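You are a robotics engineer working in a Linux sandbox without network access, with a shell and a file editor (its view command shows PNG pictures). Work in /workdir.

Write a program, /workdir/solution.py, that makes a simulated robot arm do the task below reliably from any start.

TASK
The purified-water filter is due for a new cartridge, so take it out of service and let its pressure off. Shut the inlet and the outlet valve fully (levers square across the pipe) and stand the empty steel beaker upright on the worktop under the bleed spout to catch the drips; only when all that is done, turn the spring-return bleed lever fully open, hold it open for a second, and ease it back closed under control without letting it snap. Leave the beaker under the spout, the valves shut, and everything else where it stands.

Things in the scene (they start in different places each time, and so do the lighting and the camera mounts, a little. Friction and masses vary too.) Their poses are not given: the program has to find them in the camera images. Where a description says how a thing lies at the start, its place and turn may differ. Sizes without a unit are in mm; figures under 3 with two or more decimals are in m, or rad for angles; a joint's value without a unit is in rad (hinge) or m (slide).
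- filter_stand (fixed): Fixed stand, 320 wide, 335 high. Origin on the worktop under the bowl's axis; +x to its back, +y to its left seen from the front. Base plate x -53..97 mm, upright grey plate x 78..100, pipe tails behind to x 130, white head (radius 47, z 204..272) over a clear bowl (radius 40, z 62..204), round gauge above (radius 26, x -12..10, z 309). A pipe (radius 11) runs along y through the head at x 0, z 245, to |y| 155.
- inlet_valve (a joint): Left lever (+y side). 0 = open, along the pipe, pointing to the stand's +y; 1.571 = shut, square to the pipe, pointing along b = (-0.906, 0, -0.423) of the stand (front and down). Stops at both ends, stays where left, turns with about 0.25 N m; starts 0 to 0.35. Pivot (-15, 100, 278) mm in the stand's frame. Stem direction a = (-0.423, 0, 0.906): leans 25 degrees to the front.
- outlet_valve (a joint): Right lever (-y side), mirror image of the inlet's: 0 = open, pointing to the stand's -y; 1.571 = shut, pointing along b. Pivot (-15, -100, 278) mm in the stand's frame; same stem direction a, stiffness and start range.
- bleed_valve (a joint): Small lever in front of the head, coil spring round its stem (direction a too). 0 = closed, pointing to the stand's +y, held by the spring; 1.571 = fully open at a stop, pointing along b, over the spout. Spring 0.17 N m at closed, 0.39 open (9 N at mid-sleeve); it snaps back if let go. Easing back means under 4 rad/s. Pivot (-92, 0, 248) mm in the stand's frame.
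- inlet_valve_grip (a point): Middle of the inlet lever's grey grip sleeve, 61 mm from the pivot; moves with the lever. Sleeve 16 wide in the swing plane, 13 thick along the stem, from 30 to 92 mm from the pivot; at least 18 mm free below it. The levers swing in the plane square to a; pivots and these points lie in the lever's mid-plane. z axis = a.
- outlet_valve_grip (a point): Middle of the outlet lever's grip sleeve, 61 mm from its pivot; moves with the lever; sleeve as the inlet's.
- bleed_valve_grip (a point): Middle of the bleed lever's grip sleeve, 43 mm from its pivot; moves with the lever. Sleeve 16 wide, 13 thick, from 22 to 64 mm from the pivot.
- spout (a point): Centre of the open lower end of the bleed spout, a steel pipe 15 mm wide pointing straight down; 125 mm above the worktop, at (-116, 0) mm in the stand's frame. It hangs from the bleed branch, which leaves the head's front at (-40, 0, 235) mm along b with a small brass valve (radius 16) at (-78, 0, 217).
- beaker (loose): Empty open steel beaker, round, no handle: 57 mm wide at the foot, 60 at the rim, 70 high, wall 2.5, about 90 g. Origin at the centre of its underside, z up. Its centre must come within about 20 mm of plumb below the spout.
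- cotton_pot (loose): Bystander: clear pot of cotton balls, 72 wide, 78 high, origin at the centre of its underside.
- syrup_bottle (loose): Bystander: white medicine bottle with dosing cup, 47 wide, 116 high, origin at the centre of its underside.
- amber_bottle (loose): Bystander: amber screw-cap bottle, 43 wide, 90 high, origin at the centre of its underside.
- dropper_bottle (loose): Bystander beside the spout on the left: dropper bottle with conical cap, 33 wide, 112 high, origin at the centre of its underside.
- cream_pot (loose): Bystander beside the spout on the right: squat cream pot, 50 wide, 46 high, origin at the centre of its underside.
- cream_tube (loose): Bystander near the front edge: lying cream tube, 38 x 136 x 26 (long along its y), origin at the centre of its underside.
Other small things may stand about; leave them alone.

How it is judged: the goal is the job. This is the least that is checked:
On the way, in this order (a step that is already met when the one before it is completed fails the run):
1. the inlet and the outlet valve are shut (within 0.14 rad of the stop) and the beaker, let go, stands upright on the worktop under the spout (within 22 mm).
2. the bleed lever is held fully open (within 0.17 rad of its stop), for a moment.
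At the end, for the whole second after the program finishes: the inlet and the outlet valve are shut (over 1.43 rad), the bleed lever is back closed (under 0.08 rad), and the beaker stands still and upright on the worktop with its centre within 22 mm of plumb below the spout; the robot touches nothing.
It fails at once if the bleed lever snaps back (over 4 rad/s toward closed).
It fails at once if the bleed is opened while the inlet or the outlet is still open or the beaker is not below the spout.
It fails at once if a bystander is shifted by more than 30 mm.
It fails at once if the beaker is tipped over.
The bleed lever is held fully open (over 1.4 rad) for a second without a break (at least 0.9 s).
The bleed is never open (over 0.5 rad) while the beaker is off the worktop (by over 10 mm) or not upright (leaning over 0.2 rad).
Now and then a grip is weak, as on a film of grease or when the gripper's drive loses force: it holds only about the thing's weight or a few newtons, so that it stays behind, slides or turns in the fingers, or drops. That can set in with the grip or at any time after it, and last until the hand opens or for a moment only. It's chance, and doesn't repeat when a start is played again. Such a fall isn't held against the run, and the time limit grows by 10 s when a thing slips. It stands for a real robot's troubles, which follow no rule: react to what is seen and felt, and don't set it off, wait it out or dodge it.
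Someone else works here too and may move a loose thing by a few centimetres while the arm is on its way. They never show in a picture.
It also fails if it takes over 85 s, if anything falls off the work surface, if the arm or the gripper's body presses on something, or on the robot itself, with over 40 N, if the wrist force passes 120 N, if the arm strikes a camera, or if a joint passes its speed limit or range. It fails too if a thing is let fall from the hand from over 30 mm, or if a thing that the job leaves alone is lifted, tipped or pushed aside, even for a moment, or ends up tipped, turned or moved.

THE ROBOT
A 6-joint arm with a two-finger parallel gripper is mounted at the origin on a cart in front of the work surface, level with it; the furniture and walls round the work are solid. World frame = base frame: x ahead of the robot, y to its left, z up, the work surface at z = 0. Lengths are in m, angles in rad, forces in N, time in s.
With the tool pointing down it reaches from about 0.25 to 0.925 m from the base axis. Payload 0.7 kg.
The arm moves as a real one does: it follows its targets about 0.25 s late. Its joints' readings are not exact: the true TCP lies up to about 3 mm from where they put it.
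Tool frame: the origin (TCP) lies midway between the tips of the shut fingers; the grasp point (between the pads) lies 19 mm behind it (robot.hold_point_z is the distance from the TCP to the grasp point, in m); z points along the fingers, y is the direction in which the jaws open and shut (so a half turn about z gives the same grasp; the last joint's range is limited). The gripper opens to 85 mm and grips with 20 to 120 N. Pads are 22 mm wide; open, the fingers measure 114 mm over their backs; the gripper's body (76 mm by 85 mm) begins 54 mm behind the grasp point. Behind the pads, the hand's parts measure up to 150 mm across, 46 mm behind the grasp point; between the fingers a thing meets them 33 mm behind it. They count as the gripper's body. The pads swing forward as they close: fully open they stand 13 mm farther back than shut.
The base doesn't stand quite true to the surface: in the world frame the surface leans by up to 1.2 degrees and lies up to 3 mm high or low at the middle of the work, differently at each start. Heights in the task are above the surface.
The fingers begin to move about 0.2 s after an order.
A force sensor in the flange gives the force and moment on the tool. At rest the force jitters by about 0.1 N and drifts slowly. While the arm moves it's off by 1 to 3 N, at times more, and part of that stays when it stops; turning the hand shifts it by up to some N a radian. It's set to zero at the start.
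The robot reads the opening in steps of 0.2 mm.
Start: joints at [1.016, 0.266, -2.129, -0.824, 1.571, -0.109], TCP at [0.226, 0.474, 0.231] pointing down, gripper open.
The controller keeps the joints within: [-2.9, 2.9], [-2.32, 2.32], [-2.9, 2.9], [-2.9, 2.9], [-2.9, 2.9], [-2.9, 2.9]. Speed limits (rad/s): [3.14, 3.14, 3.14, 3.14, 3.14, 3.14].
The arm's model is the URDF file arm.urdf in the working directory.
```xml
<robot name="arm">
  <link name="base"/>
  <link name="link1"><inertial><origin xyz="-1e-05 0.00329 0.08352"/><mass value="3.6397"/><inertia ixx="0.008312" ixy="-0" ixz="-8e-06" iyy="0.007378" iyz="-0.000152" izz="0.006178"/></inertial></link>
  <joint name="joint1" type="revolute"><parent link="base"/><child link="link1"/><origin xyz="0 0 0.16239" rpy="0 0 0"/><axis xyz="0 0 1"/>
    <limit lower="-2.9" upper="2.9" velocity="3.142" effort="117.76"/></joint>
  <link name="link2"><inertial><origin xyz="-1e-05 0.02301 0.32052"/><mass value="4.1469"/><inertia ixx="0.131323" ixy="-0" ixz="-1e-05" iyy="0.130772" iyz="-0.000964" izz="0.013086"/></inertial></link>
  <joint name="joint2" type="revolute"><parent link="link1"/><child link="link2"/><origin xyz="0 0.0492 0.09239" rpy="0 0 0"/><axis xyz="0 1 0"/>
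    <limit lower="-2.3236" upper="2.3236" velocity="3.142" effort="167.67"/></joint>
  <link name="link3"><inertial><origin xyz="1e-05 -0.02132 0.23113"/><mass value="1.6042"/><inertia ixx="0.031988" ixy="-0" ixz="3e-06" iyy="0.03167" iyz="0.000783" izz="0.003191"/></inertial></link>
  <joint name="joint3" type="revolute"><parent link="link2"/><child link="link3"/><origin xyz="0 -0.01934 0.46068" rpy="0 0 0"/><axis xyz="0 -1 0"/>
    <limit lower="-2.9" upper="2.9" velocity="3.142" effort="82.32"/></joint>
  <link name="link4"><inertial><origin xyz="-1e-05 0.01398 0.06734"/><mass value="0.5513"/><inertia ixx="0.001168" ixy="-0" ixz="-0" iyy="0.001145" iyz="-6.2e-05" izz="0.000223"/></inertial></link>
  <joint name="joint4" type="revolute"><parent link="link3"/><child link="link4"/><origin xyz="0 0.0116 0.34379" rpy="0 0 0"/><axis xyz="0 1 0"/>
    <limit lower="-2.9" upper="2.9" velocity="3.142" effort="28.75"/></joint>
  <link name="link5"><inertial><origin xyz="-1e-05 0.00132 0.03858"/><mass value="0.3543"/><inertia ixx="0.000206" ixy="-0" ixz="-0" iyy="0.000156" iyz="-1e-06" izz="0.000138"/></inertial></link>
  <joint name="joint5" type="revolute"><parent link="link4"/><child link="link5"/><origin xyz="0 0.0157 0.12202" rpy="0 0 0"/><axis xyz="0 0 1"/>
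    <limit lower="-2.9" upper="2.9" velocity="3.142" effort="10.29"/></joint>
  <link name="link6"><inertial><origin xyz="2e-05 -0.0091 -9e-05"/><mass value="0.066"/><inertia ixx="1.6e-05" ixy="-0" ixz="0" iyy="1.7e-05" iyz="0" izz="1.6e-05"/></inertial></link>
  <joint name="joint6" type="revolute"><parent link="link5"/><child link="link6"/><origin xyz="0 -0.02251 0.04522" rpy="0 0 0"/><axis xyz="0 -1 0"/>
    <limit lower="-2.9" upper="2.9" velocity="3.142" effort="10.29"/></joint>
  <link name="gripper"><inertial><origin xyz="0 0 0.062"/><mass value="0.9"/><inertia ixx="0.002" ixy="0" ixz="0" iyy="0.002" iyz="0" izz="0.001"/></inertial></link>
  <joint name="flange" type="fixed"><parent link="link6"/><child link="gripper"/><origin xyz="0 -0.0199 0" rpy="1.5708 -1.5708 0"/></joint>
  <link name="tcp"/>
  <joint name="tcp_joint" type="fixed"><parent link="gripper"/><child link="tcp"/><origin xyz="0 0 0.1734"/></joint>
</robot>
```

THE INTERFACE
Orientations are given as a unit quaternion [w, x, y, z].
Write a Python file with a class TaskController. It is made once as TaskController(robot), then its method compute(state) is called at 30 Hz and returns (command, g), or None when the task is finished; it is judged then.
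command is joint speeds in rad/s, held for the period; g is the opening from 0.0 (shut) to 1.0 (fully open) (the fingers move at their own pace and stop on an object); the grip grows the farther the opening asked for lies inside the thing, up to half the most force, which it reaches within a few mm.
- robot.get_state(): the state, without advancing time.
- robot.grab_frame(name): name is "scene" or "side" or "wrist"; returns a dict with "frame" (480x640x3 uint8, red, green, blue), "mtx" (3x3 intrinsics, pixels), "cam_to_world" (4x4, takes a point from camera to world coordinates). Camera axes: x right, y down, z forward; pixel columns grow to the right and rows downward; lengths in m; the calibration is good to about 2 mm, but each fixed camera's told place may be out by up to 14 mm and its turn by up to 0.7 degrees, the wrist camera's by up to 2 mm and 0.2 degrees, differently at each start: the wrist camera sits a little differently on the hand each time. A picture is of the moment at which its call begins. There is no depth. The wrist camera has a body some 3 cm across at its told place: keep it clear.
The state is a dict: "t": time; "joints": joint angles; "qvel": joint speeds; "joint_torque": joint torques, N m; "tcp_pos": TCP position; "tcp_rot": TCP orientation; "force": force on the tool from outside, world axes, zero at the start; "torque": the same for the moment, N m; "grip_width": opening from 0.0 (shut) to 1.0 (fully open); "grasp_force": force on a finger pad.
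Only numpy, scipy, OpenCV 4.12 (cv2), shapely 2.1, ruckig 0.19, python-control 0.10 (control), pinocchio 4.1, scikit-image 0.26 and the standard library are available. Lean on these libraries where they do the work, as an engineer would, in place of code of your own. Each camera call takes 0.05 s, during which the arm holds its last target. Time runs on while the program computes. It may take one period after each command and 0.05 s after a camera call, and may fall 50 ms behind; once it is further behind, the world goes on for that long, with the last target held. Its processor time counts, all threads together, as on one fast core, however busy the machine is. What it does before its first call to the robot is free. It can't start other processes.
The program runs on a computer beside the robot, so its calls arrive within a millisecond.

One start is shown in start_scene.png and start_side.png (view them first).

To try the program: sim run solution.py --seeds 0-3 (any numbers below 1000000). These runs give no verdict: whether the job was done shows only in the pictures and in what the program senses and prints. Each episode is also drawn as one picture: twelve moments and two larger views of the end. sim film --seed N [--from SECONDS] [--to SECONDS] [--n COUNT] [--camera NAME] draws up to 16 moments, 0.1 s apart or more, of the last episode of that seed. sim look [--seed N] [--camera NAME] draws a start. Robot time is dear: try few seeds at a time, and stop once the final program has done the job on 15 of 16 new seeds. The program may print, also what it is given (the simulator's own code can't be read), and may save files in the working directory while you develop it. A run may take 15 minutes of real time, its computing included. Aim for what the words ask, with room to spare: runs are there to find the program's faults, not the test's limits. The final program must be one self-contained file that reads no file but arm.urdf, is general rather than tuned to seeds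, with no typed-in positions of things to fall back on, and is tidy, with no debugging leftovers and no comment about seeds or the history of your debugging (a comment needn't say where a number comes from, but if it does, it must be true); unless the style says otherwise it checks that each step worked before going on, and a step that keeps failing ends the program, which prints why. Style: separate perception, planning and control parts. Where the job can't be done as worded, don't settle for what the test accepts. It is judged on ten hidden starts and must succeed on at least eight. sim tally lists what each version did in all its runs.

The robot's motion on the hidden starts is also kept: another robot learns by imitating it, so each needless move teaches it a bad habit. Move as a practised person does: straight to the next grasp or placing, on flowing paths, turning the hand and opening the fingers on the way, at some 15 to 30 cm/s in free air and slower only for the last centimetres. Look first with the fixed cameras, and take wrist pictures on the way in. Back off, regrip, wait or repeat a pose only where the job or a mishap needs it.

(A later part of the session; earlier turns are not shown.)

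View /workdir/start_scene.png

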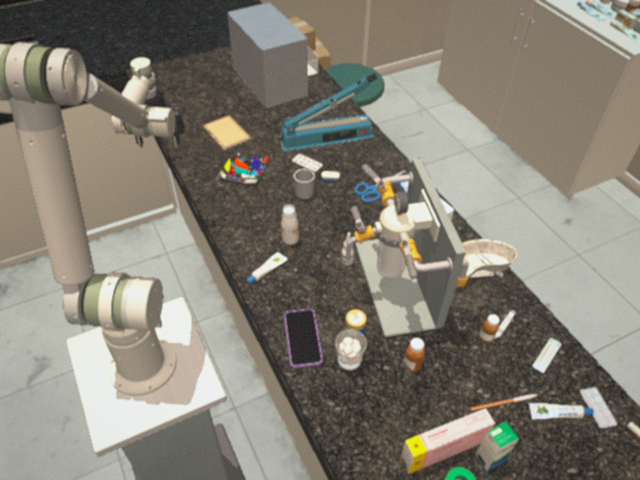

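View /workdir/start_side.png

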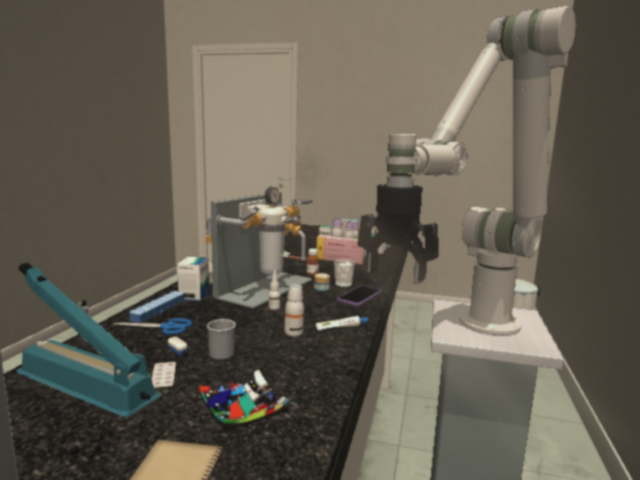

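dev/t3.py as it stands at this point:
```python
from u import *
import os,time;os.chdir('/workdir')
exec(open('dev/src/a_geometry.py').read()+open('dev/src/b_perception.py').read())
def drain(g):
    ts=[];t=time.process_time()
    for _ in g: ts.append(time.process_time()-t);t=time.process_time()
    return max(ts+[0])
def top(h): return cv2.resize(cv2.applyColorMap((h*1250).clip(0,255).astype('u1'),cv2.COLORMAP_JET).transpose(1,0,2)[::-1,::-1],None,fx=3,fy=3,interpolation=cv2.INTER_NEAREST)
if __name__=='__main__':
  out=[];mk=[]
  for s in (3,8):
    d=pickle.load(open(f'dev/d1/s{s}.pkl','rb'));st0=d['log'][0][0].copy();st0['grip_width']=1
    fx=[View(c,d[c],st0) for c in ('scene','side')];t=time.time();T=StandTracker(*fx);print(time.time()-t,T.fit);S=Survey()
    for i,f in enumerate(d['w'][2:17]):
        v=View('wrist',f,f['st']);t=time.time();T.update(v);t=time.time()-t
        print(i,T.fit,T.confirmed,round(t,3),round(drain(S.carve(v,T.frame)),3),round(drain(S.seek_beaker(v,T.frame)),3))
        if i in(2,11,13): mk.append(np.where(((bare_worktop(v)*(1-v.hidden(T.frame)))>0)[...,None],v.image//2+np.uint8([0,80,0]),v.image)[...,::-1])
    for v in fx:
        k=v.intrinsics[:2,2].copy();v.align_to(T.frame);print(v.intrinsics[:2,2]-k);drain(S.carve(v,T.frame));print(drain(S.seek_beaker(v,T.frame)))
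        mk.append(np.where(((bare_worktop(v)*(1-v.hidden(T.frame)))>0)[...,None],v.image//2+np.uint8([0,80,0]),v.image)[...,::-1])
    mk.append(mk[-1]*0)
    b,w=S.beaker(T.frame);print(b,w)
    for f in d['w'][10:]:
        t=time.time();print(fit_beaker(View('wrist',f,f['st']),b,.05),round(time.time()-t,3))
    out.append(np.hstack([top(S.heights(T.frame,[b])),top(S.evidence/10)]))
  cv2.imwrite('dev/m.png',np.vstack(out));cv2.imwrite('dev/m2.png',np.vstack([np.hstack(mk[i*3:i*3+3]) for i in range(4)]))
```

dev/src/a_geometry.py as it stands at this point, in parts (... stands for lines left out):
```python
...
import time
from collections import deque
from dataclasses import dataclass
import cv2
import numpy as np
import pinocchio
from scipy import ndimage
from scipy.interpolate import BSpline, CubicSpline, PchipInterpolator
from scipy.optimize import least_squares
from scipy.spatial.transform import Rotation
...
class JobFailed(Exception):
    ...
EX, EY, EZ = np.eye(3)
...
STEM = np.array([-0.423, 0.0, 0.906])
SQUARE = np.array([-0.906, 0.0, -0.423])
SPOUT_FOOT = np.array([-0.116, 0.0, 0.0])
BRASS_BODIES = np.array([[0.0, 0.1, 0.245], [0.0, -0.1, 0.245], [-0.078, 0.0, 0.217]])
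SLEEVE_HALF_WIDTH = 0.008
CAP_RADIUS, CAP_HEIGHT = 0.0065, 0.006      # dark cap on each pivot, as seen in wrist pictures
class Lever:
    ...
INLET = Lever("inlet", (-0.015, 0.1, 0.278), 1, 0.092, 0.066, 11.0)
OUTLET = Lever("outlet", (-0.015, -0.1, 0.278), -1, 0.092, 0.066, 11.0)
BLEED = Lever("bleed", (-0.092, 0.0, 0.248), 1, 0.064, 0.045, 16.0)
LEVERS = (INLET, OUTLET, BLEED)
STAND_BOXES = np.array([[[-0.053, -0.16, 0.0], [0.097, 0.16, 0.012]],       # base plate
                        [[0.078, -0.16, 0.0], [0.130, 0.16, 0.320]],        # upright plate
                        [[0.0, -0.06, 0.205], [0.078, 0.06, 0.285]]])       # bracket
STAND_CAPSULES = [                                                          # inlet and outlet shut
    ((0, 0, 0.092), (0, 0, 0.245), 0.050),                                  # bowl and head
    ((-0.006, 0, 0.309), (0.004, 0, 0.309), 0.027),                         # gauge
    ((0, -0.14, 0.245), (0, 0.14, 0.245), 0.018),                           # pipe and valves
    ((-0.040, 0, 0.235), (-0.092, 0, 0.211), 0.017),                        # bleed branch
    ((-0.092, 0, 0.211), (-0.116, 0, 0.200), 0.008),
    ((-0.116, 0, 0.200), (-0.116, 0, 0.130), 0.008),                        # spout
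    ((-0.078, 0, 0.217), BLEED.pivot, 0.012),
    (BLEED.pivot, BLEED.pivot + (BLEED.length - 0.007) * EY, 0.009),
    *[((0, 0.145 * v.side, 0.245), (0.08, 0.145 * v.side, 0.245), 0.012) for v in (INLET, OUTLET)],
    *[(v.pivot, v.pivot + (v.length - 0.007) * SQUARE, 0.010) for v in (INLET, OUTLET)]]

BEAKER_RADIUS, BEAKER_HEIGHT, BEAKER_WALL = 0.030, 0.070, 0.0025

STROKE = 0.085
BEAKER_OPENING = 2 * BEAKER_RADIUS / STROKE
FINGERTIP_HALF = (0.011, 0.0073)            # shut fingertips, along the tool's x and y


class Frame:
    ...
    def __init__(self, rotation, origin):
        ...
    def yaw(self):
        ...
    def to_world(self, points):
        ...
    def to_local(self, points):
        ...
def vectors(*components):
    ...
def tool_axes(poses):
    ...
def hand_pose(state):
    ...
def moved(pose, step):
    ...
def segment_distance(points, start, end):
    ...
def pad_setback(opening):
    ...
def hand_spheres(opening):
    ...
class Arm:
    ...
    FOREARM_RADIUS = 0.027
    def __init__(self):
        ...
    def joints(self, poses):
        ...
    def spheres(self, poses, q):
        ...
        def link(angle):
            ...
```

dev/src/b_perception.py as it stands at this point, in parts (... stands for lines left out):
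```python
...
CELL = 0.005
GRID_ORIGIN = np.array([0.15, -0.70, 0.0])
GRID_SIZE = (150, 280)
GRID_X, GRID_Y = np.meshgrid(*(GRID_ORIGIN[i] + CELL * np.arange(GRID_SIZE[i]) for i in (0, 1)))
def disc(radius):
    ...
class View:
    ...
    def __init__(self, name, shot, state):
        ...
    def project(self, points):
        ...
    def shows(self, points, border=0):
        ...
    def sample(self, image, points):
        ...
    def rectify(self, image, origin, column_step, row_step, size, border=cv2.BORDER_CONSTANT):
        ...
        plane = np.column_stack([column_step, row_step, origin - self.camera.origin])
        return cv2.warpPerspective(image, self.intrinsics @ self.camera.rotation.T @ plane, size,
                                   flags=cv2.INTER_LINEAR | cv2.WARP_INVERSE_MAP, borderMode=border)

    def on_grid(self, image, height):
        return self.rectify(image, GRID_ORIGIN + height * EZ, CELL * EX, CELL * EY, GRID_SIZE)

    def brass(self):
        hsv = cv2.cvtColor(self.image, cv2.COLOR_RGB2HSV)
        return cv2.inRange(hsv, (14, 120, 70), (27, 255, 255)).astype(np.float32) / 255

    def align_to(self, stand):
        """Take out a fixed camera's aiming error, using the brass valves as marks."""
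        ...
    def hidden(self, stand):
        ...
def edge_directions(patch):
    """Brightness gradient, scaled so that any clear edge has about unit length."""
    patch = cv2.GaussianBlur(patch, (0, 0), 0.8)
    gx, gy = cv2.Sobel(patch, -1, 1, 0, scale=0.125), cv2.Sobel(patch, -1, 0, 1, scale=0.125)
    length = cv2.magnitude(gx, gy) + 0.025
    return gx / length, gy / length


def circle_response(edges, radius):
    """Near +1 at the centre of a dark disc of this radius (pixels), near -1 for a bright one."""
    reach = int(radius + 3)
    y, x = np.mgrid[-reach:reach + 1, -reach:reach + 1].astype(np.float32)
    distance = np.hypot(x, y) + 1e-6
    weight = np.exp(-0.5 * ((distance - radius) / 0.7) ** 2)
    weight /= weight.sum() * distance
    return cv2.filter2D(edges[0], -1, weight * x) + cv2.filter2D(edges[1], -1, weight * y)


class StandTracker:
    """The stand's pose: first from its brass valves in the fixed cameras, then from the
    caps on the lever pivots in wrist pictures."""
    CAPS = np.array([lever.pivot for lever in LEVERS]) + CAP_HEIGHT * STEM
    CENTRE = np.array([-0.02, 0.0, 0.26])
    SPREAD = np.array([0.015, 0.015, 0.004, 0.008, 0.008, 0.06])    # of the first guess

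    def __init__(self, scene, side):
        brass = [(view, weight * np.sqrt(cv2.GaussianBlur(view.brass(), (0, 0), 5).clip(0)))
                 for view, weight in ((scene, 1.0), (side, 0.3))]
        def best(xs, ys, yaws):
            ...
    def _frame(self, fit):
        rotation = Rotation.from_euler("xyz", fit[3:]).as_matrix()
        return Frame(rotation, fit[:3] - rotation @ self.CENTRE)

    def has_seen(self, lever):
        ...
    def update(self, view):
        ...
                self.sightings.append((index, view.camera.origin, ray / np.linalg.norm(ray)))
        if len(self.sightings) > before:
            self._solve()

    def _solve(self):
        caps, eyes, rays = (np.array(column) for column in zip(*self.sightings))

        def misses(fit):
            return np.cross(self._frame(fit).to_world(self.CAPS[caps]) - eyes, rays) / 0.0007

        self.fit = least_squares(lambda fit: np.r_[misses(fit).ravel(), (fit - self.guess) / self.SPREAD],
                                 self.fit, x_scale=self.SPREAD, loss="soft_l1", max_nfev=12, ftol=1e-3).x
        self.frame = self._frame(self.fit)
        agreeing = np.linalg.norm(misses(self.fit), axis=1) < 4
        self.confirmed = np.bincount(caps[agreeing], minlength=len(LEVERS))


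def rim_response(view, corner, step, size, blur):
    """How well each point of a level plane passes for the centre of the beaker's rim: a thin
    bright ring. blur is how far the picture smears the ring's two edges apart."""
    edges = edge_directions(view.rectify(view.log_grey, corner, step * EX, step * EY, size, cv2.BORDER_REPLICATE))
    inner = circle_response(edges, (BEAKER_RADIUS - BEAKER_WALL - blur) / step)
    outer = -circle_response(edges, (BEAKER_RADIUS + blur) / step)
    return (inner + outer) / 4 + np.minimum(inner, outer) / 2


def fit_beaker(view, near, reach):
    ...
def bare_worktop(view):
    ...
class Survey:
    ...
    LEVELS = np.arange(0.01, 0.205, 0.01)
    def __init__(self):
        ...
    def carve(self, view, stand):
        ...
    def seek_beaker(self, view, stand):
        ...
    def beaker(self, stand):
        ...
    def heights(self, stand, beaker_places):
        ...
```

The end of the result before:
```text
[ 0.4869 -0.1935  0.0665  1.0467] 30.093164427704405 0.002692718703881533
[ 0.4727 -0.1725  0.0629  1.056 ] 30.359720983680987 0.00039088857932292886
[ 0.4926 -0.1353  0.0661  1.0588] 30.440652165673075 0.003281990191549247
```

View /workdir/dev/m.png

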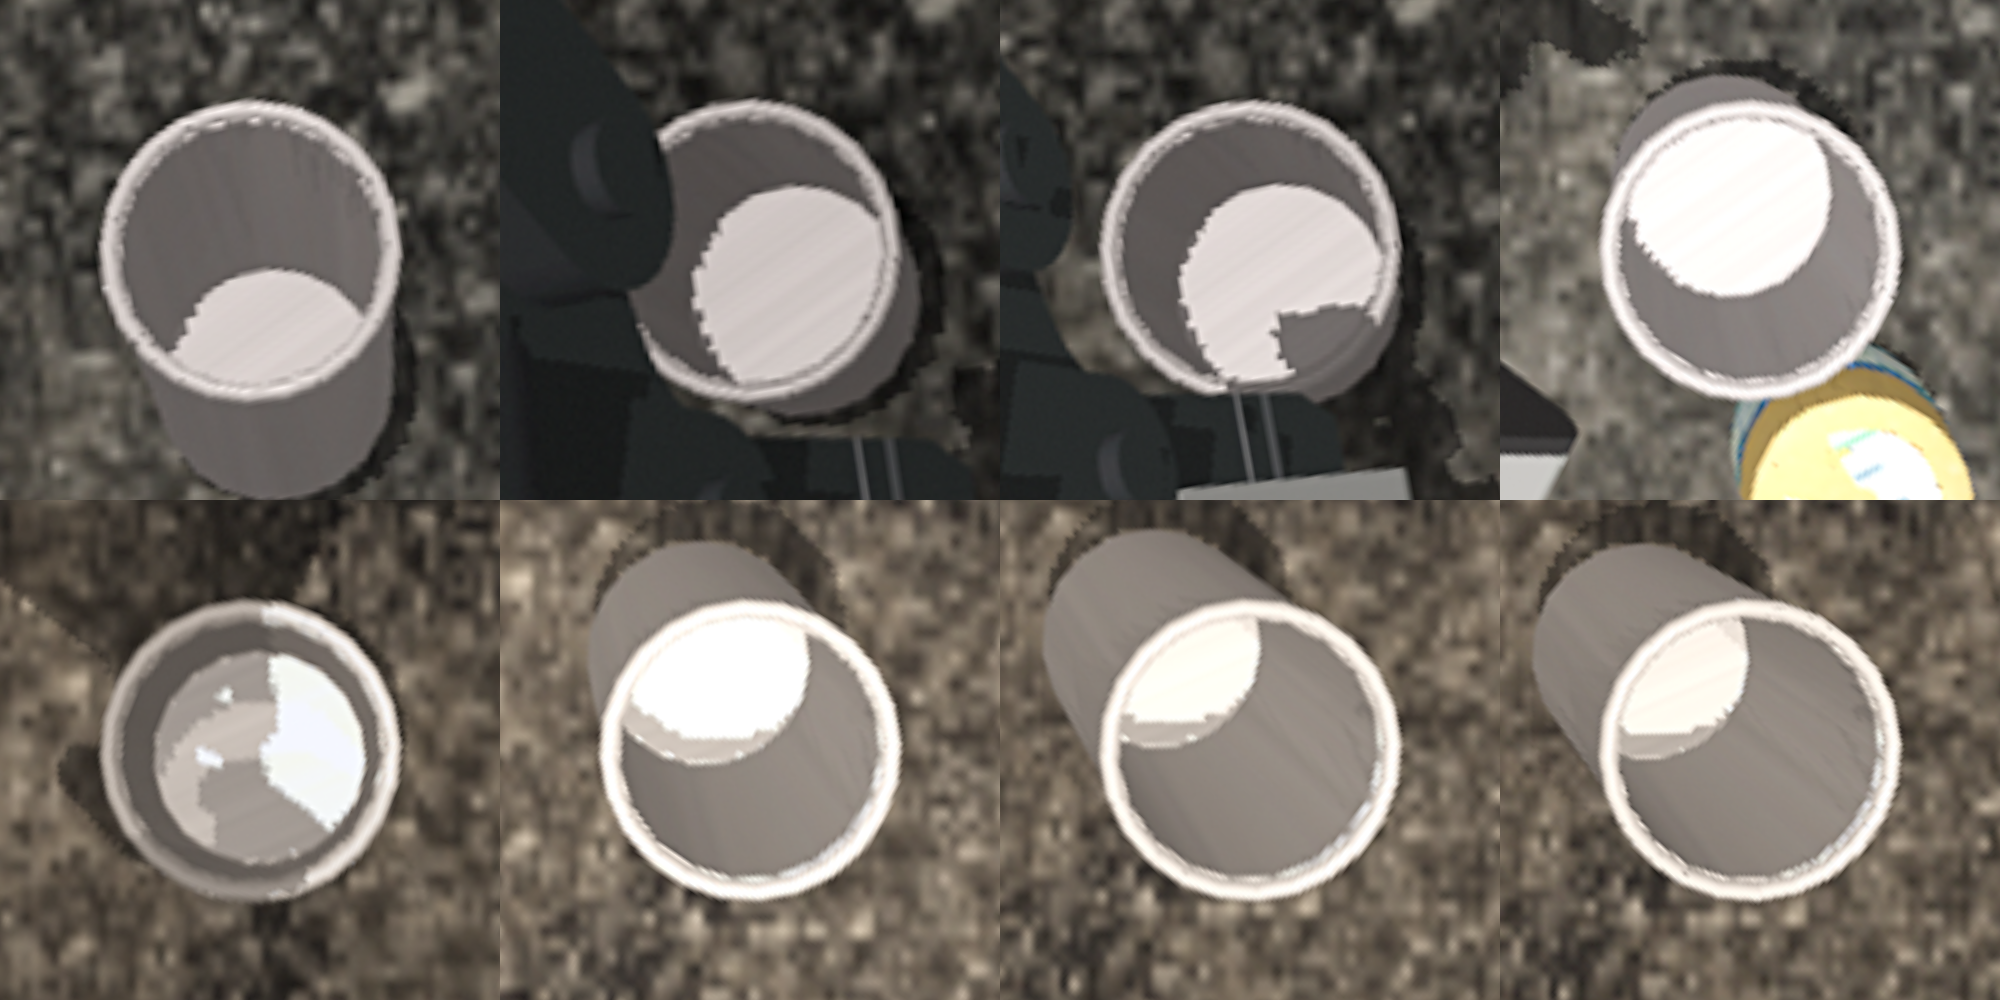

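```bash
cd /workdir/dev; python3 - <<'E'
import re
p='src/a_geometry.py';s=open(p).read()
s=s.replace("BEAKER_RADIUS, BEAKER_HEIGHT, BEAKER_WALL = 0.030, 0.070, 0.0025\n","""BEAKER_RADIUS, BEAKER_HEIGHT = 0.030, 0.070
LIP_HEIGHT, LIP_HALF_WIDTH = 0.0685, 0.0017     # its rolled rim, as seen in wrist pictures
CREAM_POT_RADIUS, CREAM_POT_HEIGHT = 0.025, 0.046
TUBE_LENGTH, TUBE_WIDTH, TUBE_HEIGHT = 0.136, 0.038, 0.026
""")
open(p,'w').write(s)
p='src/b_perception.py';s=open(p).read()
a=s.index('def circle_response');b=s.index('class StandTracker')
s=s[:a]+'''def circle_response(edges, radius):
    """Near +1 at the centre of a dark disc of this radius (pixels), near -1 for a bright one."""
    pad, spokes = int(radius + 2), 12
    gx, gy = (cv2.copyMakeBorder(edge, pad, pad, pad, pad, cv2.BORDER_CONSTANT) for edge in edges)
    total = np.zeros_like(edges[0])
    rows, columns = total.shape
    for angle in (np.arange(spokes) + 0.5) * np.pi / spokes:
        outward = cv2.addWeighted(gx, np.cos(angle), gy, np.sin(angle), 0)
        dx, dy = round(radius * np.cos(angle)), round(radius * np.sin(angle))
        total += outward[pad + dy:, pad + dx:][:rows, :columns]
        total -= outward[pad - dy:, pad - dx:][:rows, :columns]
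    return total / (2 * spokes)


'''+s[b:]
s=s.replace('''Rotation.from_euler("xyz", fit[3:]).as_matrix()''','''pinocchio.rpy.rpyToMatrix(*fit[3:])''')
s=s.replace('''        def misses(fit):
            return np.cross(self._frame(fit).to_world(self.CAPS[caps]) - eyes, rays) / 0.0007

        self.fit = least_squares(lambda fit: np.r_[misses(fit).ravel(), (fit - self.guess) / self.SPREAD],
                                 self.fit, x_scale=self.SPREAD, loss="soft_l1", max_nfev=12, ftol=1e-3).x
''','''        def misses(fit):
            sights = self._frame(fit).to_world(self.CAPS[caps]) - eyes
            return (sights - rays * (sights * rays).sum(1, keepdims=True)) / 0.0007

        def residuals(fit):
            miss = misses(fit)
            robust = miss / (1 + (miss * miss).sum(1, keepdims=True) / 4) ** 0.25
            return np.concatenate([robust.ravel(), (fit - self.guess) / self.SPREAD])

        self.fit = least_squares(residuals, self.fit, x_scale=self.SPREAD, method="lm", ftol=1e-4).x
''')
a=s.index('def rim_response');
s=s[:a]+'''def rim_response(view, corner, step, size):
    """How well each point of a level plane passes for the centre of the beaker's rim, a thin
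    bright ring."""
    edges = edge_directions(view.rectify(view.log_grey, corner, step * EX, step * EY, size, cv2.BORDER_REPLICATE))
    half_width = LIP_HALF_WIDTH + (0.0005 if view.on_hand else 0.002)
    inner = circle_response(edges, (BEAKER_RADIUS - half_width) / step)
    outer = -circle_response(edges, (BEAKER_RADIUS + half_width) / step)
    return (inner + outer) / 4 + np.minimum(inner, outer) / 2


def fit_beaker(view, near, reach):
    """The centre of the upright beaker's underside from a wrist picture, or None. It is sought
    within reach of the place near; the rim's apparent size gives its distance."""
    step, frame = 0.00125, 28
    half = int(reach / step) + frame
    if not view.shows(near + LIP_HEIGHT * EZ, -100):
        return None
    corner = near + (-half * step, -half * step, LIP_HEIGHT)
    _, score, _, peak = cv2.minMaxLoc(rim_response(view, corner, step, (2 * half + 1,) * 2)[frame:-frame, frame:-frame])
    if score < 0.2:
        return None
    return fit_rim(view, corner + step * np.r_[np.array(peak) + frame, 0] - LIP_HEIGHT * EZ)


def fit_rim(view, place):
    """Refines a place of the beaker that is right to a few millimetres; None if no rim is there."""
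    centre = place + LIP_HEIGHT * EZ
    angles = np.linspace(0, 2 * np.pi, 72, endpoint=False)
    spokes = vectors(np.cos(angles), np.sin(angles), 0.0)
    terms = np.c_[spokes[:, :2], np.ones(len(angles))]
    for window in (0.005, 0.003):
        offsets = np.arange(-window - 0.003, window + 0.003, 0.00025)
        profiles = view.sample(view.log_grey, centre + (BEAKER_RADIUS + offsets)[:, None] * spokes[:, None])
        slope = ndimage.gaussian_filter1d(profiles, 2.5, axis=1, order=1)
        rise, fall = np.roll(slope, 6, axis=1).clip(0), -np.roll(slope, -6, axis=1).clip(None, 0)
        ridge = (np.sqrt(rise) + np.sqrt(fall))[:, 12:-12]
        clear = (ridge.max(1) > 0.15) & view.shows(centre + BEAKER_RADIUS * spokes, 8)
        if clear.sum() < 36:
            return None
        found, weights = offsets[12:-12][ridge.argmax(1)], clear * 1.0
        for scale in (3.0, 1.5, 0.8, 0.5, 0.4, 0.4):
            fit = np.linalg.lstsq(terms * weights[:, None], found * weights, rcond=None)[0]
            errors = np.abs(terms @ fit - found)
            weights = clear / (1 + (1000 * errors / scale) ** 2)
        sight = centre + np.r_[fit[:2], 0] - view.camera.origin
        centre = view.camera.origin + sight * BEAKER_RADIUS / (BEAKER_RADIUS + fit[2])
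    return centre - LIP_HEIGHT * EZ if (clear & (errors < 0.0007)).sum() >= 38 else None


def worktop_level(view, image):
    """The usual brightness of the worktop in this image."""
    ground = view.on_grid(image, 0.0)[GRID_X > 0.3]
    return np.percentile(ground[ground > 0], 45) if np.count_nonzero(ground) > 1000 else 0.0


def bare_worktop(view):
    """Mask of the pixels that show the worktop: dark and colourless and, seen from close by,
    finely speckled."""
    saturation = cv2.cvtColor(cv2.blur(view.image, (3, 3)), cv2.COLOR_RGB2HSV)[..., 1]
    if view.on_hand:
        grey = cv2.GaussianBlur(view.grey, (0, 0), 0.8)
        surround = cv2.morphologyEx(grey, cv2.MORPH_CLOSE, np.ones((9, 9), np.uint8))
        specks = (grey < cv2.convertScaleAbs(surround, alpha=0.84)) & (saturation < 85)
        specks &= grey < 1.05 * worktop_level(view, grey)
        mask = cv2.morphologyEx(specks.astype(np.uint8), cv2.MORPH_CLOSE, disc(6))
        return cv2.erode(cv2.morphologyEx(mask, cv2.MORPH_OPEN, disc(5)), disc(2))
    grey = cv2.medianBlur(view.grey, 5)
    level = worktop_level(view, grey)
    doubtful = (grey > 1.22 * level) | ((saturation > 80) & (grey > 0.5 * level))
    sure = (grey > 1.5 * level) | ((saturation > 110) & (grey > 0.5 * level))
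    _, labels = cv2.connectedComponents(cv2.morphologyEx(doubtful.astype(np.uint8), cv2.MORPH_OPEN, disc(1)))
    is_thing = np.bincount(labels[sure], minlength=labels.max() + 1) > 8
    is_thing[0] = False
    things = cv2.morphologyEx(is_thing[labels].astype(np.uint8), cv2.MORPH_OPEN, disc(2))
    return 1 - cv2.dilate(things, disc(2))


def best_match(scores, allowed):
    _, score, _, cell = cv2.minMaxLoc(np.where(allowed, scores, -1).astype(np.float32))
    return GRID_ORIGIN + CELL * np.r_[cell, 0], score


def find_low_things(scene, stand):
    """Discs (centre, radius, height) that cover the cream pot and the lying tube. The hand has
    to pass over both, and their outlines alone would make them seem tall."""
    local = stand.to_local(vectors(GRID_X, GRID_Y, 0.0)) - SPOUT_FOOT
    v, u = CELL * np.mgrid[-15:16, -15:16]
    discs = []

    def contrast(image, inside, outside):
        return cv2.filter2D(image, -1, inside / inside.sum() - outside / outside.sum())

    radius = np.hypot(u, v) / CREAM_POT_RADIUS
    lid = scene.on_grid(scene.brass(saturation=70), stand.origin[2] + CREAM_POT_HEIGHT)
    pot, score = best_match(contrast(lid, abs(radius - 0.8) < 0.2, (abs(radius - 1.6) < 0.2) | (radius < 0.3)),
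                            (abs(local[..., 0]) < 0.06) & (abs(local[..., 1] + 0.12) < 0.06))
    if score > 0.25:
        discs.append((pot, CREAM_POT_RADIUS, CREAM_POT_HEIGHT))

    value = scene.image.max(2)
    bright = scene.on_grid((value > 1.5 * worktop_level(scene, value)).astype(np.float32), TUBE_HEIGHT / 2)
    sight = stand.to_world(SPOUT_FOOT) - scene.camera.origin
    in_front = (local[..., 0] < -0.03) & (np.hypot(local[..., 0], local[..., 1]) < 0.3) & (GRID_X > 0.3)
    matches = []
    for turn in np.linspace(0.35, np.pi - 0.35, 17):    # standing things stretch along the line of sight
        angle = np.arctan2(sight[1], sight[0]) + turn
        axis = np.array([np.cos(angle), np.sin(angle), 0.0])
        along, across = abs(u * axis[0] + v * axis[1]), abs(v * axis[0] - u * axis[1])
        body = along < TUBE_LENGTH / 2
        matches.append((*best_match(contrast(bright, body & (across < 0.011), body & (abs(across - 0.035) < 0.006)),
                                    in_front), axis))
    tube, score, axis = max(matches, key=lambda match: match[1])
    if score > 0.6:
        discs += [(tube + s * axis, TUBE_WIDTH / 2, TUBE_HEIGHT) for s in np.linspace(-0.055, 0.055, 9)]
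    return discs


class Survey:
    """What stands on the worktop. Space in front of bare worktop is carved away, picture by
    picture; whatever is left counts as an obstacle. Evidence for the beaker is gathered too."""
    LEVELS = np.arange(0.01, 0.205, 0.01)
    TALLEST_BOTTLE = 0.12

    def __init__(self):
        self.free = np.zeros((len(self.LEVELS), *GRID_X.shape), bool)
        self.worktop = np.zeros(GRID_X.shape, np.uint8)
        self.evidence = np.zeros(GRID_X.shape, np.float32)
        self.low_things, self.overview = [], None

    def add_fixed(self, scene, side, stand):
        for view in (scene, side):
            view.align_to(stand)
            yield
            yield from self.seek_beaker(view, stand)
        yield from self.carve(scene, stand)
        self.low_things, self.overview = find_low_things(scene, stand), scene.camera.origin

    def add_wrist(self, view, stand):
        yield from self.carve(view, stand)
        yield from self.seek_beaker(view, stand)

    def carve(self, view, stand):
        bare = bare_worktop(view) * (1 - view.hidden(stand)) * 255
        yield
        for free, level in zip(self.free, self.LEVELS):
            free |= view.on_grid(bare, level) > 200
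        self.worktop |= view.on_grid(bare, 0.0) > 200
        yield

    def seek_beaker(self, view, stand):
        fine, band = 3, 80
        rim = GRID_ORIGIN + (stand.origin[2] + LIP_HEIGHT) * EZ
        visible = view.on_grid(1 - view.hidden(stand), rim[2])
        left, top, width, height = cv2.boundingRect(visible)
        visible = cv2.erode(visible, disc(3))
        for first in range(top, top + height, band):
            rows = min(band, top + height - first)
            corner = rim + CELL * np.array([left, first - 10, 0])
            response = rim_response(view, corner, CELL / fine, (width * fine, (rows + 20) * fine))
            response = cv2.dilate(response, disc(5))[::fine, ::fine][10:-10]
            block = np.s_[first:first + rows, left:left + width]
            self.evidence[block] += (response - 0.2).clip(-0.03) * visible[block]
            yield

    def beaker(self, stand):
        """The likeliest place of the beaker, and the weight of the evidence for it."""
        place, weight = best_match(cv2.GaussianBlur(self.evidence, (0, 0), 1), self._extent())
        return place + stand.origin[2] * EZ, weight

    def _extent(self):
        _, labels, stats, _ = cv2.connectedComponentsWithStats(self.worktop)
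        largest = (labels == 1 + stats[1:, cv2.CC_STAT_AREA].argmax()).astype(np.uint8)
        outline = cv2.convexHull(cv2.findNonZero(largest))
        return cv2.erode(cv2.fillConvexPoly(np.zeros_like(largest), outline, 1), disc(3)) > 0

    def heights(self, stand, beaker_places):
        """Height of the obstacle in each grid cell, leaving out the stand and the beaker."""
        open_above = self.free[:-2] & self.free[1:-1] & self.free[2:]
        heights = np.where(open_above.any(0), self.LEVELS[open_above.argmax(0)], self.LEVELS[-1])
        local = stand.to_local(vectors(GRID_X, GRID_Y, 0.0))[..., :2]
        on_stand = ((local > STAND_BOXES[0, 0, :2] - 0.012) & (local < STAND_BOXES[0, 1, :2] + 0.012)).all(-1)
        heights[open_above[0] | on_stand | ~self._extent()] = 0.0

        # Remove the things of known size, and the space they hide from the overview camera.
        known = np.zeros_like(heights)
        for centre, radius, height in self.low_things + [(p, BEAKER_RADIUS, BEAKER_HEIGHT) for p in beaker_places]:
            sight = centre + height * EZ - self.overview
            sight /= np.hypot(*sight[:2])
            dx, dy = GRID_X - centre[0], GRID_Y - centre[1]
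            along, across, reach = dx * sight[0] + dy * sight[1], dy * sight[0] - dx * sight[1], radius + 0.012
            hidden = (along > 0) & (abs(across) < reach) & (heights < height + 0.02 + (along - reach) * sight[2])
            heights[hidden | (dx * dx + dy * dy < reach ** 2)] = 0.0
        for centre, radius, height in self.low_things:
            known[(GRID_X - centre[0]) ** 2 + (GRID_Y - centre[1]) ** 2 < (radius + 0.003) ** 2] = height + 0.004

        # Slivers narrower than any bottle are gaps between the views, and carving shaves narrow tops.
        heights = heights.astype(np.float32)
        solid = cv2.dilate(cv2.morphologyEx(heights, cv2.MORPH_OPEN, disc(2)), disc(1)) > 0.025
        peaks = np.minimum(1.35 * cv2.dilate(heights * solid, disc(2)), self.TALLEST_BOTTLE)
        return np.maximum(np.maximum(heights, peaks) * solid, known)


'''
s=s.replace("def brass(self):","def brass(self, saturation=120):").replace("(14, 120, 70)","(14, saturation, 70)")
open(p,'w').write(s)
s=open('t3.py').read()
s=s.replace("""k=v.intrinsics[:2,2].copy();v.align_to(T.frame);print(v.intrinsics[:2,2]-k);drain(S.carve(v,T.frame));print(drain(S.seek_beaker(v,T.frame)))""","pass").replace("    mk.append(mk[-1]*0)","    mk.append(mk[-1]*0);print(drain(S.add_fixed(*fx,T.frame)))").replace("S.evidence/10","S.evidence/5")
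open('t3.py','w').write(s)
E
python3 t3.py
cat > t5.py <<'E'
from t3 import *
o=[];o2=[]
for s in range(32):
    d=L(s);fx=[View(c,d[c],d['state']) for c in ('scene','side')];T=StandTracker(*fx);S=Survey();t=drain(S.add_fixed(*fx,T.frame));b,w=S.beaker(T.frame)
    e=cv2.GaussianBlur(S.evidence,(0,0),1);e[(np.hypot(GRID_X-b[0],GRID_Y-b[1])<.04)|~S._extent()]=0
    print(s,b,round(w,2),e.max().round(2),len(S.low_things),round(t,3),(T.frame.to_local(S.low_things[0][0])-SPOUT_FOOT)[:2])
    v=fx[0];im=np.where((bare_worktop(v)*(1-v.hidden(T.frame))>0)[...,None],v.image//2+np.uint8([0,60,0]),v.image)[...,::-1].copy()
    cv2.circle(im,tuple(v.project(b+.07*EZ).astype(int)),3,(0,0,255),-1)
    for c,r,h in S.low_things: cv2.circle(im,tuple(v.project(c+h*EZ*(1 if h>.03 else .5)).astype(int)),1,(255,0,255),-1)
    o.append(im[130:450,220:480])
cv2.imwrite('dev/m2.png',np.vstack([np.hstack(o[i*8:i*8+8]) for i in range(4)]))
E
python3 t5.py
```

View /workdir/dev/m.png

View /workdir/dev/m2.png

```text
0.09289312362670898 [ 0.6005 -0.0205  0.26    0.      0.     -0.16  ]
0 [ 0.6005 -0.0205  0.26    0.      0.     -0.16  ] [0 0 0] 0.0 0.023 0.019
1 [ 0.6005 -0.0205  0.26    0.      0.     -0.16  ] [0 0 0] 0.0 0.009 0.019
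2 [ 0.6005 -0.0205  0.26    0.      0.     -0.16  ] [0 0 0] 0.0 0.009 0.011
3 [ 0.6005 -0.0205  0.26    0.      0.     -0.16  ] [0 0 0] 0.0 0.009 0.009
4 [ 0.6055 -0.0162  0.2599 -0.0001  0.     -0.1665] [1 0 0] 0.005 0.009 0.009
5 [ 0.6053 -0.0159  0.2605  0.0002  0.     -0.1661] [2 0 0] 0.004 0.009 0.008
6 [ 0.6052 -0.0154  0.2615  0.0006  0.     -0.1657] [3 0 0] 0.003 0.009 0.009
7 [ 0.6052 -0.0154  0.2615  0.0006  0.     -0.1657] [4 0 0] 0.002 0.009 0.008
8 [ 0.6032 -0.015   0.2596  0.0052 -0.004  -0.1892] [5 0 1] 0.005 0.009 0.01
9 [ 0.603  -0.0147  0.2605  0.0057 -0.0041 -0.1911] [6 0 2] 0.005 0.009 0.008
10 [ 0.603  -0.0146  0.2607  0.006  -0.0043 -0.1915] [7 0 3] 0.004 0.01 0.01
11 [ 0.6029 -0.0147  0.2611  0.003  -0.0059 -0.1931] [8 1 4] 0.005 0.009 0.009
12 [ 0.6028 -0.0148  0.2612  0.0021 -0.0065 -0.1943] [8 2 4] 0.005 0.01 0.011
13 [ 0.6029 -0.015   0.2607  0.0026 -0.0083 -0.1943] [8 3 5] 0.004 0.01 0.01
14 [ 0.6028 -0.015   0.2605  0.0034 -0.0081 -0.1947] [8 4 5] 0.003 0.01 0.01
0.016172526999999715
[ 0.485  -0.19    0.0007] 0.8319593071937561
None 0.003
None 0.003
[ 0.4873 -0.1941 -0.0037] 0.006
[ 0.4872 -0.1937 -0.0029] 0.005
[ 0.4869 -0.1938 -0.0027] 0.005
None 0.005
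None 0.005
None 0.005
None 0.005
[ 0.4866 -0.1939 -0.0034] 0.006
[ 0.4867 -0.1934 -0.0024] 0.005
[ 0.4732 -0.1727 -0.0024] 0.005
[ 0.4726 -0.173  -0.0039] 0.005
[ 0.4722 -0.1731 -0.0036] 0.005
[ 0.4718 -0.1732 -0.0031] 0.005
[ 0.4719 -0.1733 -0.0029] 0.005
[ 0.472  -0.1731 -0.0032] 0.006
[ 0.4719 -0.1733 -0.0027] 0.005
0.03060770034790039 [0.571  0.1289 0.26   0.     0.     0.32  ]
0 [0.571  0.1289 0.26   0.     0.     0.32  ] [0 0 0] 0.0 0.01 0.008
1 [0.571  0.1289 0.26   0.     0.     0.32  ] [0 0 0] 0.0 0.009 0.01
2 [ 0.5661  0.1452  0.2594 -0.0004  0.      0.3199] [1 0 0] 0.005 0.009 0.009
3 [ 0.5657  0.1458  0.2606  0.0001 -0.      0.3203] [2 0 0] 0.003 0.009 0.009
4 [ 0.5654  0.1463  0.2616  0.0005 -0.      0.3205] [3 0 0] 0.003 0.009 0.008
5 [ 0.5653  0.1466  0.2622  0.0007 -0.      0.3205] [4 0 0] 0.002 0.009 0.008
6 [ 0.5651  0.1468  0.2624  0.0009 -0.      0.3207] [5 0 0] 0.003 0.009 0.007
7 [ 0.5651  0.1466  0.262   0.0007 -0.      0.3207] [6 0 0] 0.003 0.009 0.007
8 [ 0.5657  0.1467  0.2621 -0.0017  0.0018  0.3283] [7 0 1] 0.004 0.009 0.008
9 [ 0.5659  0.1465  0.2617 -0.0033  0.0029  0.3292] [8 0 2] 0.004 0.009 0.007
10 [ 0.566   0.1463  0.2613 -0.0047  0.0039  0.3298] [9 0 3] 0.004 0.009 0.008
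11 [ 0.5662  0.1461  0.2612 -0.0087  0.0028  0.3297] [10  1  4] 0.005 0.009 0.009
12 [ 0.5663  0.1459  0.261  -0.0088  0.0012  0.3302] [10  2  5] 0.004 0.009 0.009
13 [ 0.5664  0.1458  0.2606 -0.0071  0.0011  0.3308] [10  3  6] 0.004 0.014 0.009
14 [ 0.5665  0.1458  0.2603 -0.005   0.0022  0.331 ] [10  4  6] 0.003 0.009 0.007
0.01181612100000029
[ 0.5    -0.13    0.0003] 0.5945504307746887
None 0.001
None 0.004
None 0.003
[ 0.4935 -0.1344  0.0042] 0.005
[ 0.4936 -0.1336  0.0067] 0.005
None 0.006
None 0.003
None 0.002
None 0.003
None 0.005
None 0.005
[ 0.4923 -0.1364 -0.0001] 0.005
[ 0.4918 -0.1364 -0.0001] 0.005
[ 0.4916 -0.1359 -0.0012] 0.005
[ 0.4916 -0.1351 -0.0019] 0.005
[ 0.4916 -0.135  -0.0018] 0.005
[ 0.4919 -0.1352 -0.0018] 0.005
[ 0.492  -0.1353 -0.0019] 0.005
0 [ 0.48  -0.295  0.   ] 0.45 0.11 10 0.015 [ 0.0331 -0.1076]
1 [ 0.535  0.265 -0.   ] 0.47 0.12 10 0.011 [-0.0001 -0.1155]
2 [0.6   0.325 0.   ] 0.42 0.13 10 0.012 [-0.0052 -0.1143]
3 [ 0.48  -0.195 -0.   ] 0.32 0.13 10 0.011 [ 0.0069 -0.1101]
4 [0.565 0.31  0.   ] 0.43 0.12 10 0.011 [ 0.001  -0.1146]
5 [ 0.64 -0.33  0.  ] 0.4 0.13 10 0.011 [ 0.0158 -0.1092]
6 [0.47 0.42 0.  ] 0.41 0.11 10 0.013 [-0.0237 -0.1086]
7 [0.385 0.355 0.   ] 0.49 0.14 10 0.011 [-0.0079 -0.1139]
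8 [ 0.505 -0.14  -0.   ] 0.41 0.09 10 0.011 [ 0.0134 -0.1189]
9 [ 0.585 -0.28   0.   ] 0.51 0.1 10 0.011 [ 0.0229 -0.1171]
10 [ 0.53  -0.255  0.   ] 0.31 0.08 10 0.011 [ 0.0099 -0.1144]
11 [ 0.33  -0.325  0.   ] 0.47 0.09 10 0.011 [ 0.0103 -0.1083]
12 [ 0.64  -0.325  0.   ] 0.37 0.11 10 0.01 [ 0.0069 -0.1129]
13 [0.58 0.4  0.  ] 0.47 0.11 10 0.011 [ 0.0053 -0.1177]
14 [ 0.38 -0.29  0.  ] 0.35 0.08 10 0.011 [ 0.0084 -0.1091]
15 [0.435 0.32  0.   ] 0.7 0.13 10 0.011 [-0.0055 -0.1102]
16 [ 0.63 -0.3   0.  ] 0.44 0.11 10 0.011 [-0.0081 -0.1094]
17 [ 0.39 -0.29  0.  ] 0.36 0.14 10 0.011 [-0.0016 -0.1189]
18 [ 0.355 -0.3    0.   ] 0.35 0.11 10 0.011 [-0.0031 -0.1178]
19 [0.335 0.335 0.   ] 0.37 0.14 10 0.011 [ 0.0004 -0.1093]
20 [ 0.465 -0.325  0.   ] 0.36 0.06 10 0.011 [ 0.0161 -0.123 ]
21 [ 0.585 -0.185  0.   ] 0.41 0.1 10 0.011 [ 0.0186 -0.1175]
22 [0.485 0.375 0.   ] 0.47 0.1 10 0.011 [ 0.0063 -0.1078]
23 [ 0.51 -0.18  0.  ] 0.25 0.1 10 0.011 [ 0.0117 -0.1249]
24 [0.465 0.385 0.   ] 0.41 0.15 10 0.011 [ 0.0047 -0.1219]
25 [0.445 0.185 0.   ] 0.34 0.13 10 0.011 [-0.0009 -0.1173]
26 [ 0.515 -0.355  0.   ] 0.31 0.09 10 0.01 [ 0.0051 -0.1162]
27 [ 0.535 -0.135 -0.   ] 0.36 0.12 10 0.011 [ 0.0108 -0.1081]
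28 [ 0.48  0.47 -0.  ] 0.68 0.1 10 0.011 [-0.0024 -0.1157]
29 [0.495 0.155 0.   ] 0.37 0.09 10 0.011 [ 0.0267 -0.1227]
30 [0.605 0.37  0.   ] 0.12 0.12 10 0.011 [ 0.012 -0.11 ]
31 [0.385 0.2   0.   ] 0.47 0.11 10 0.011 [-0.0013 -0.1155]
```

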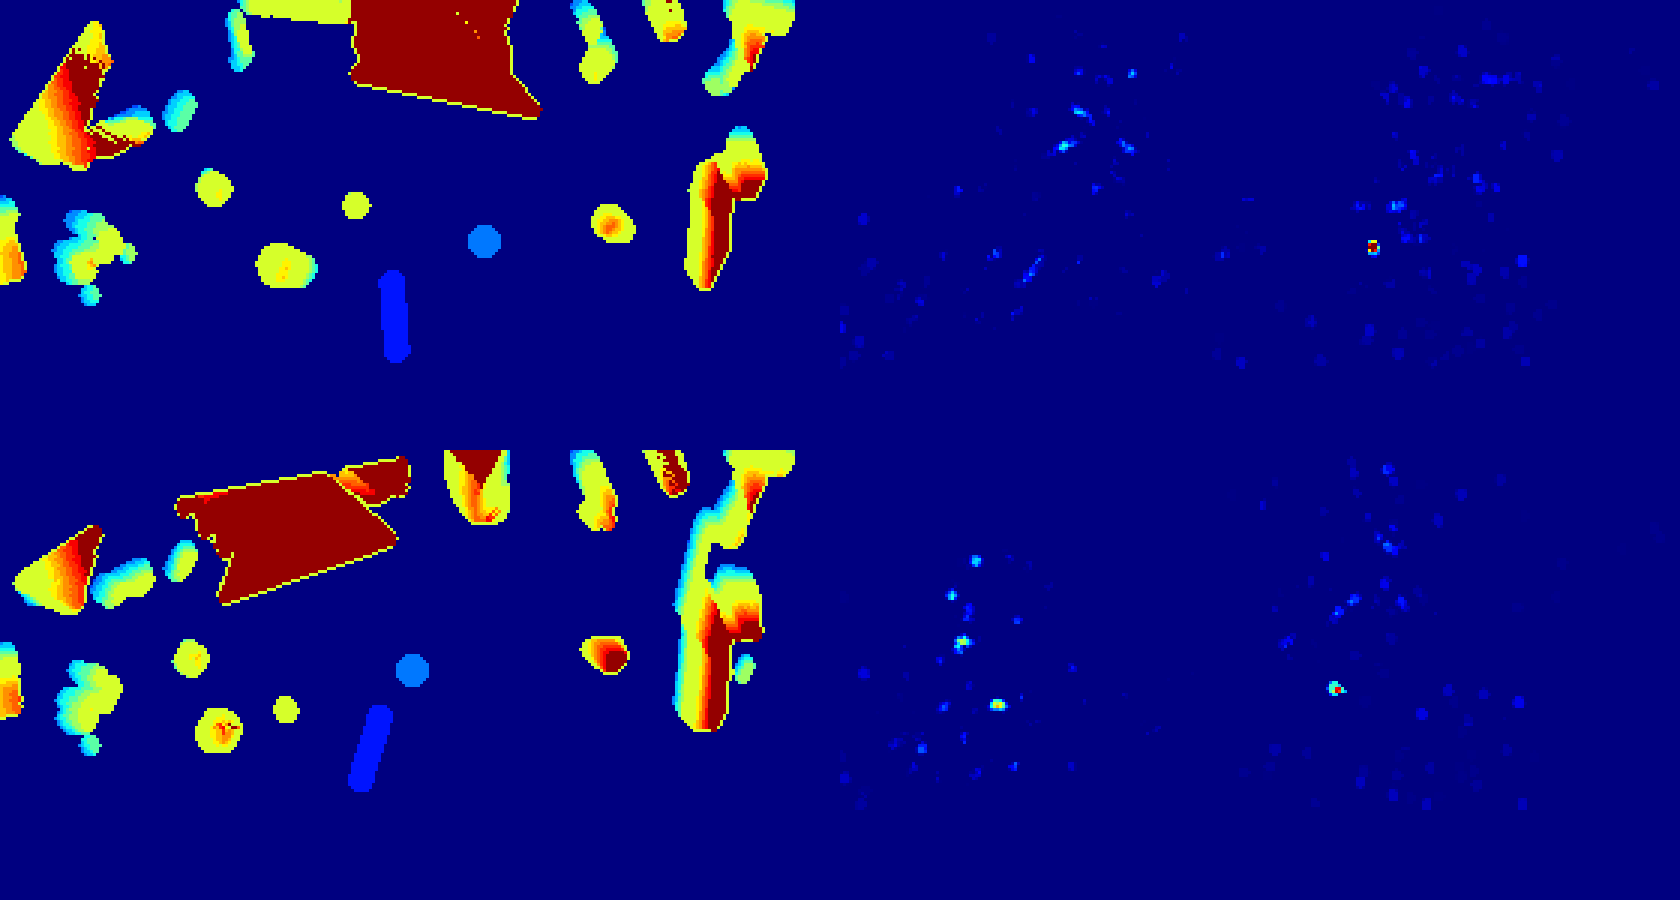

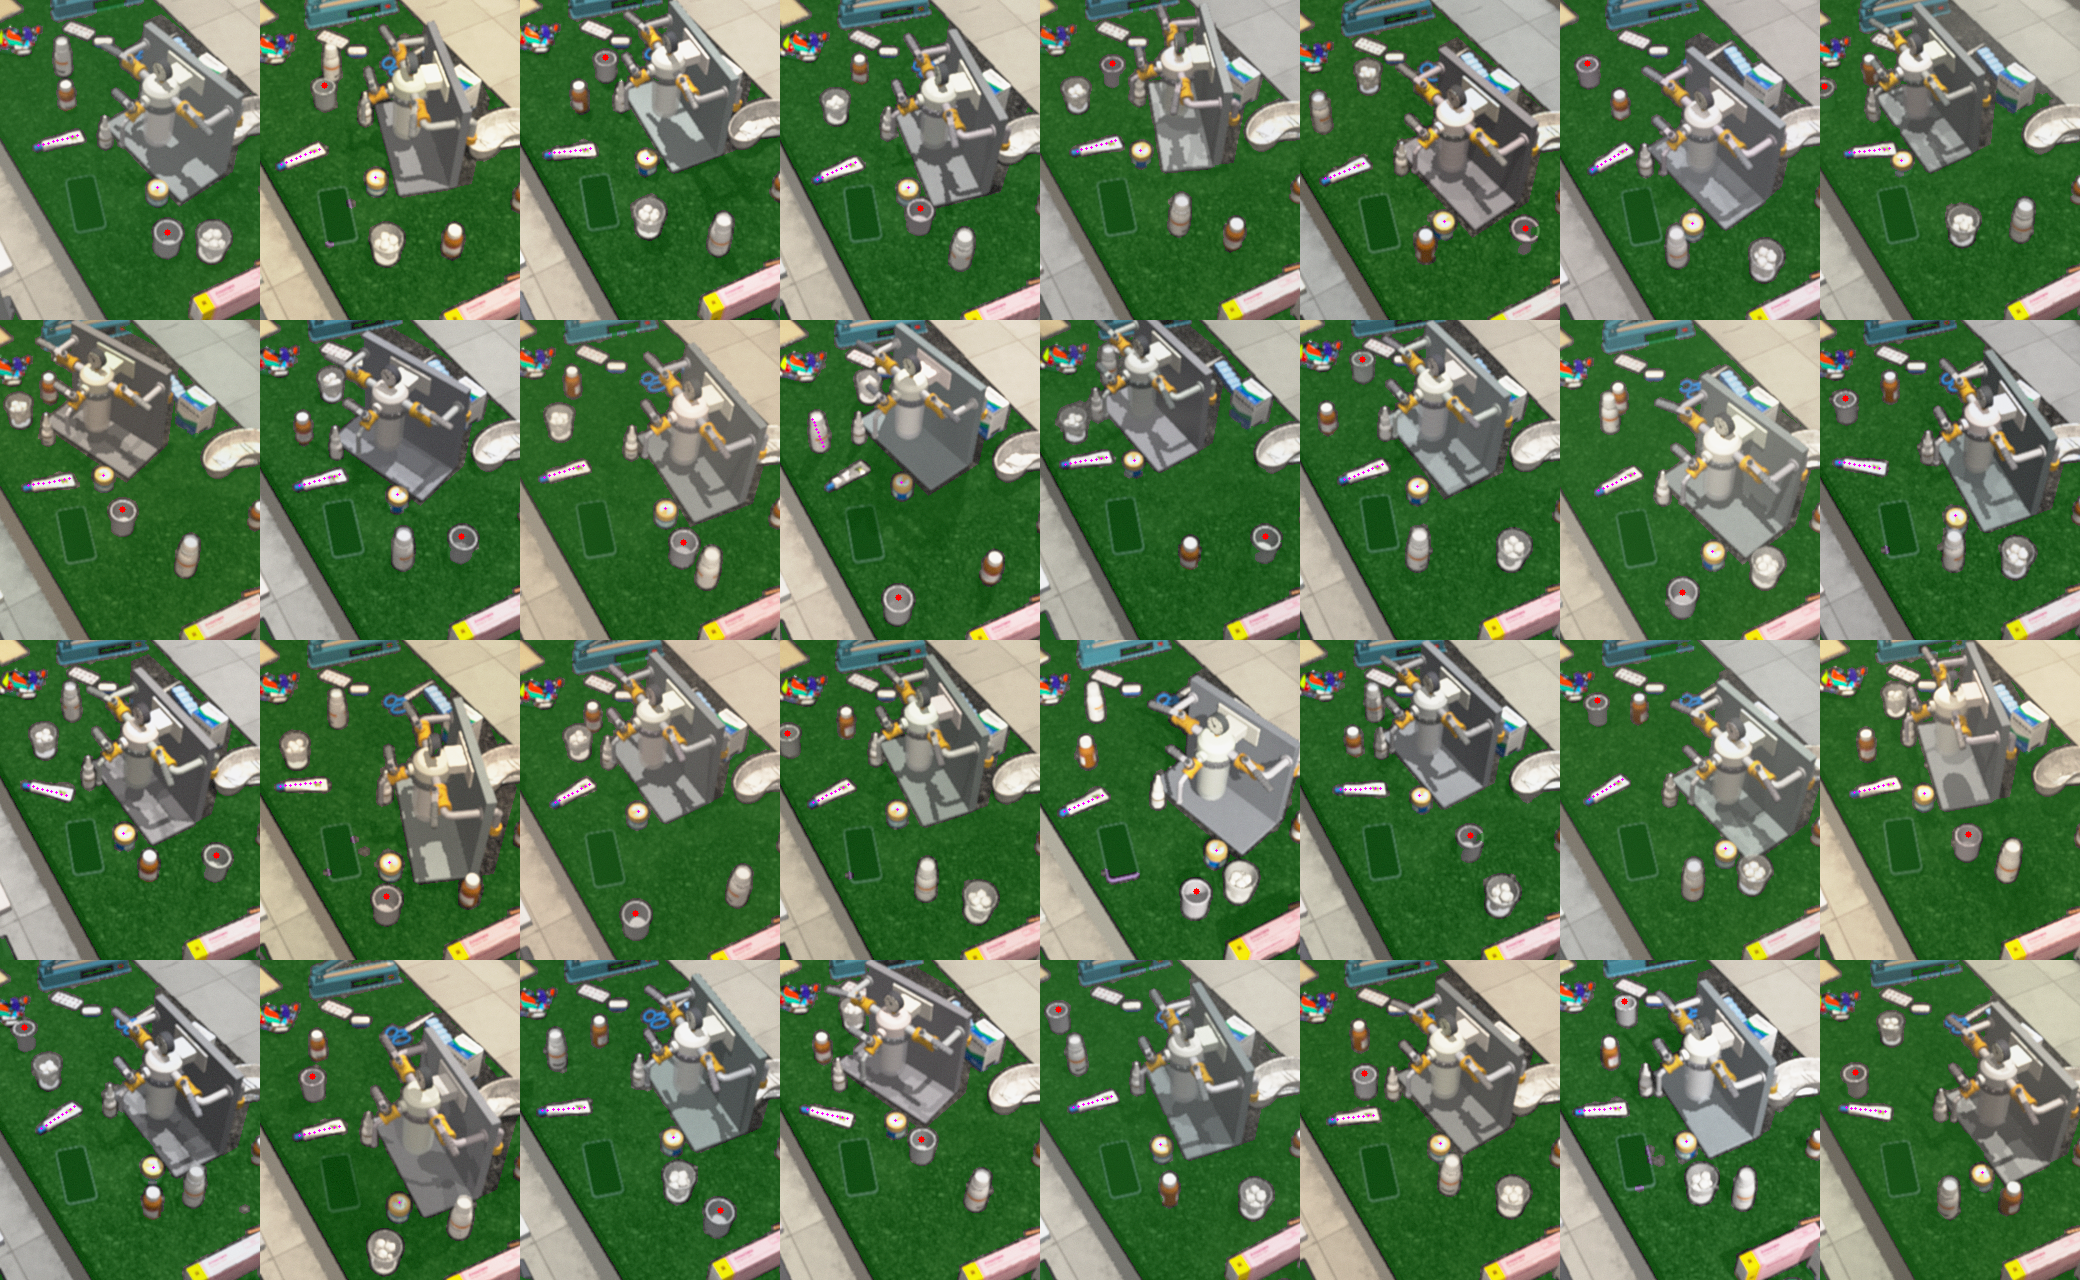

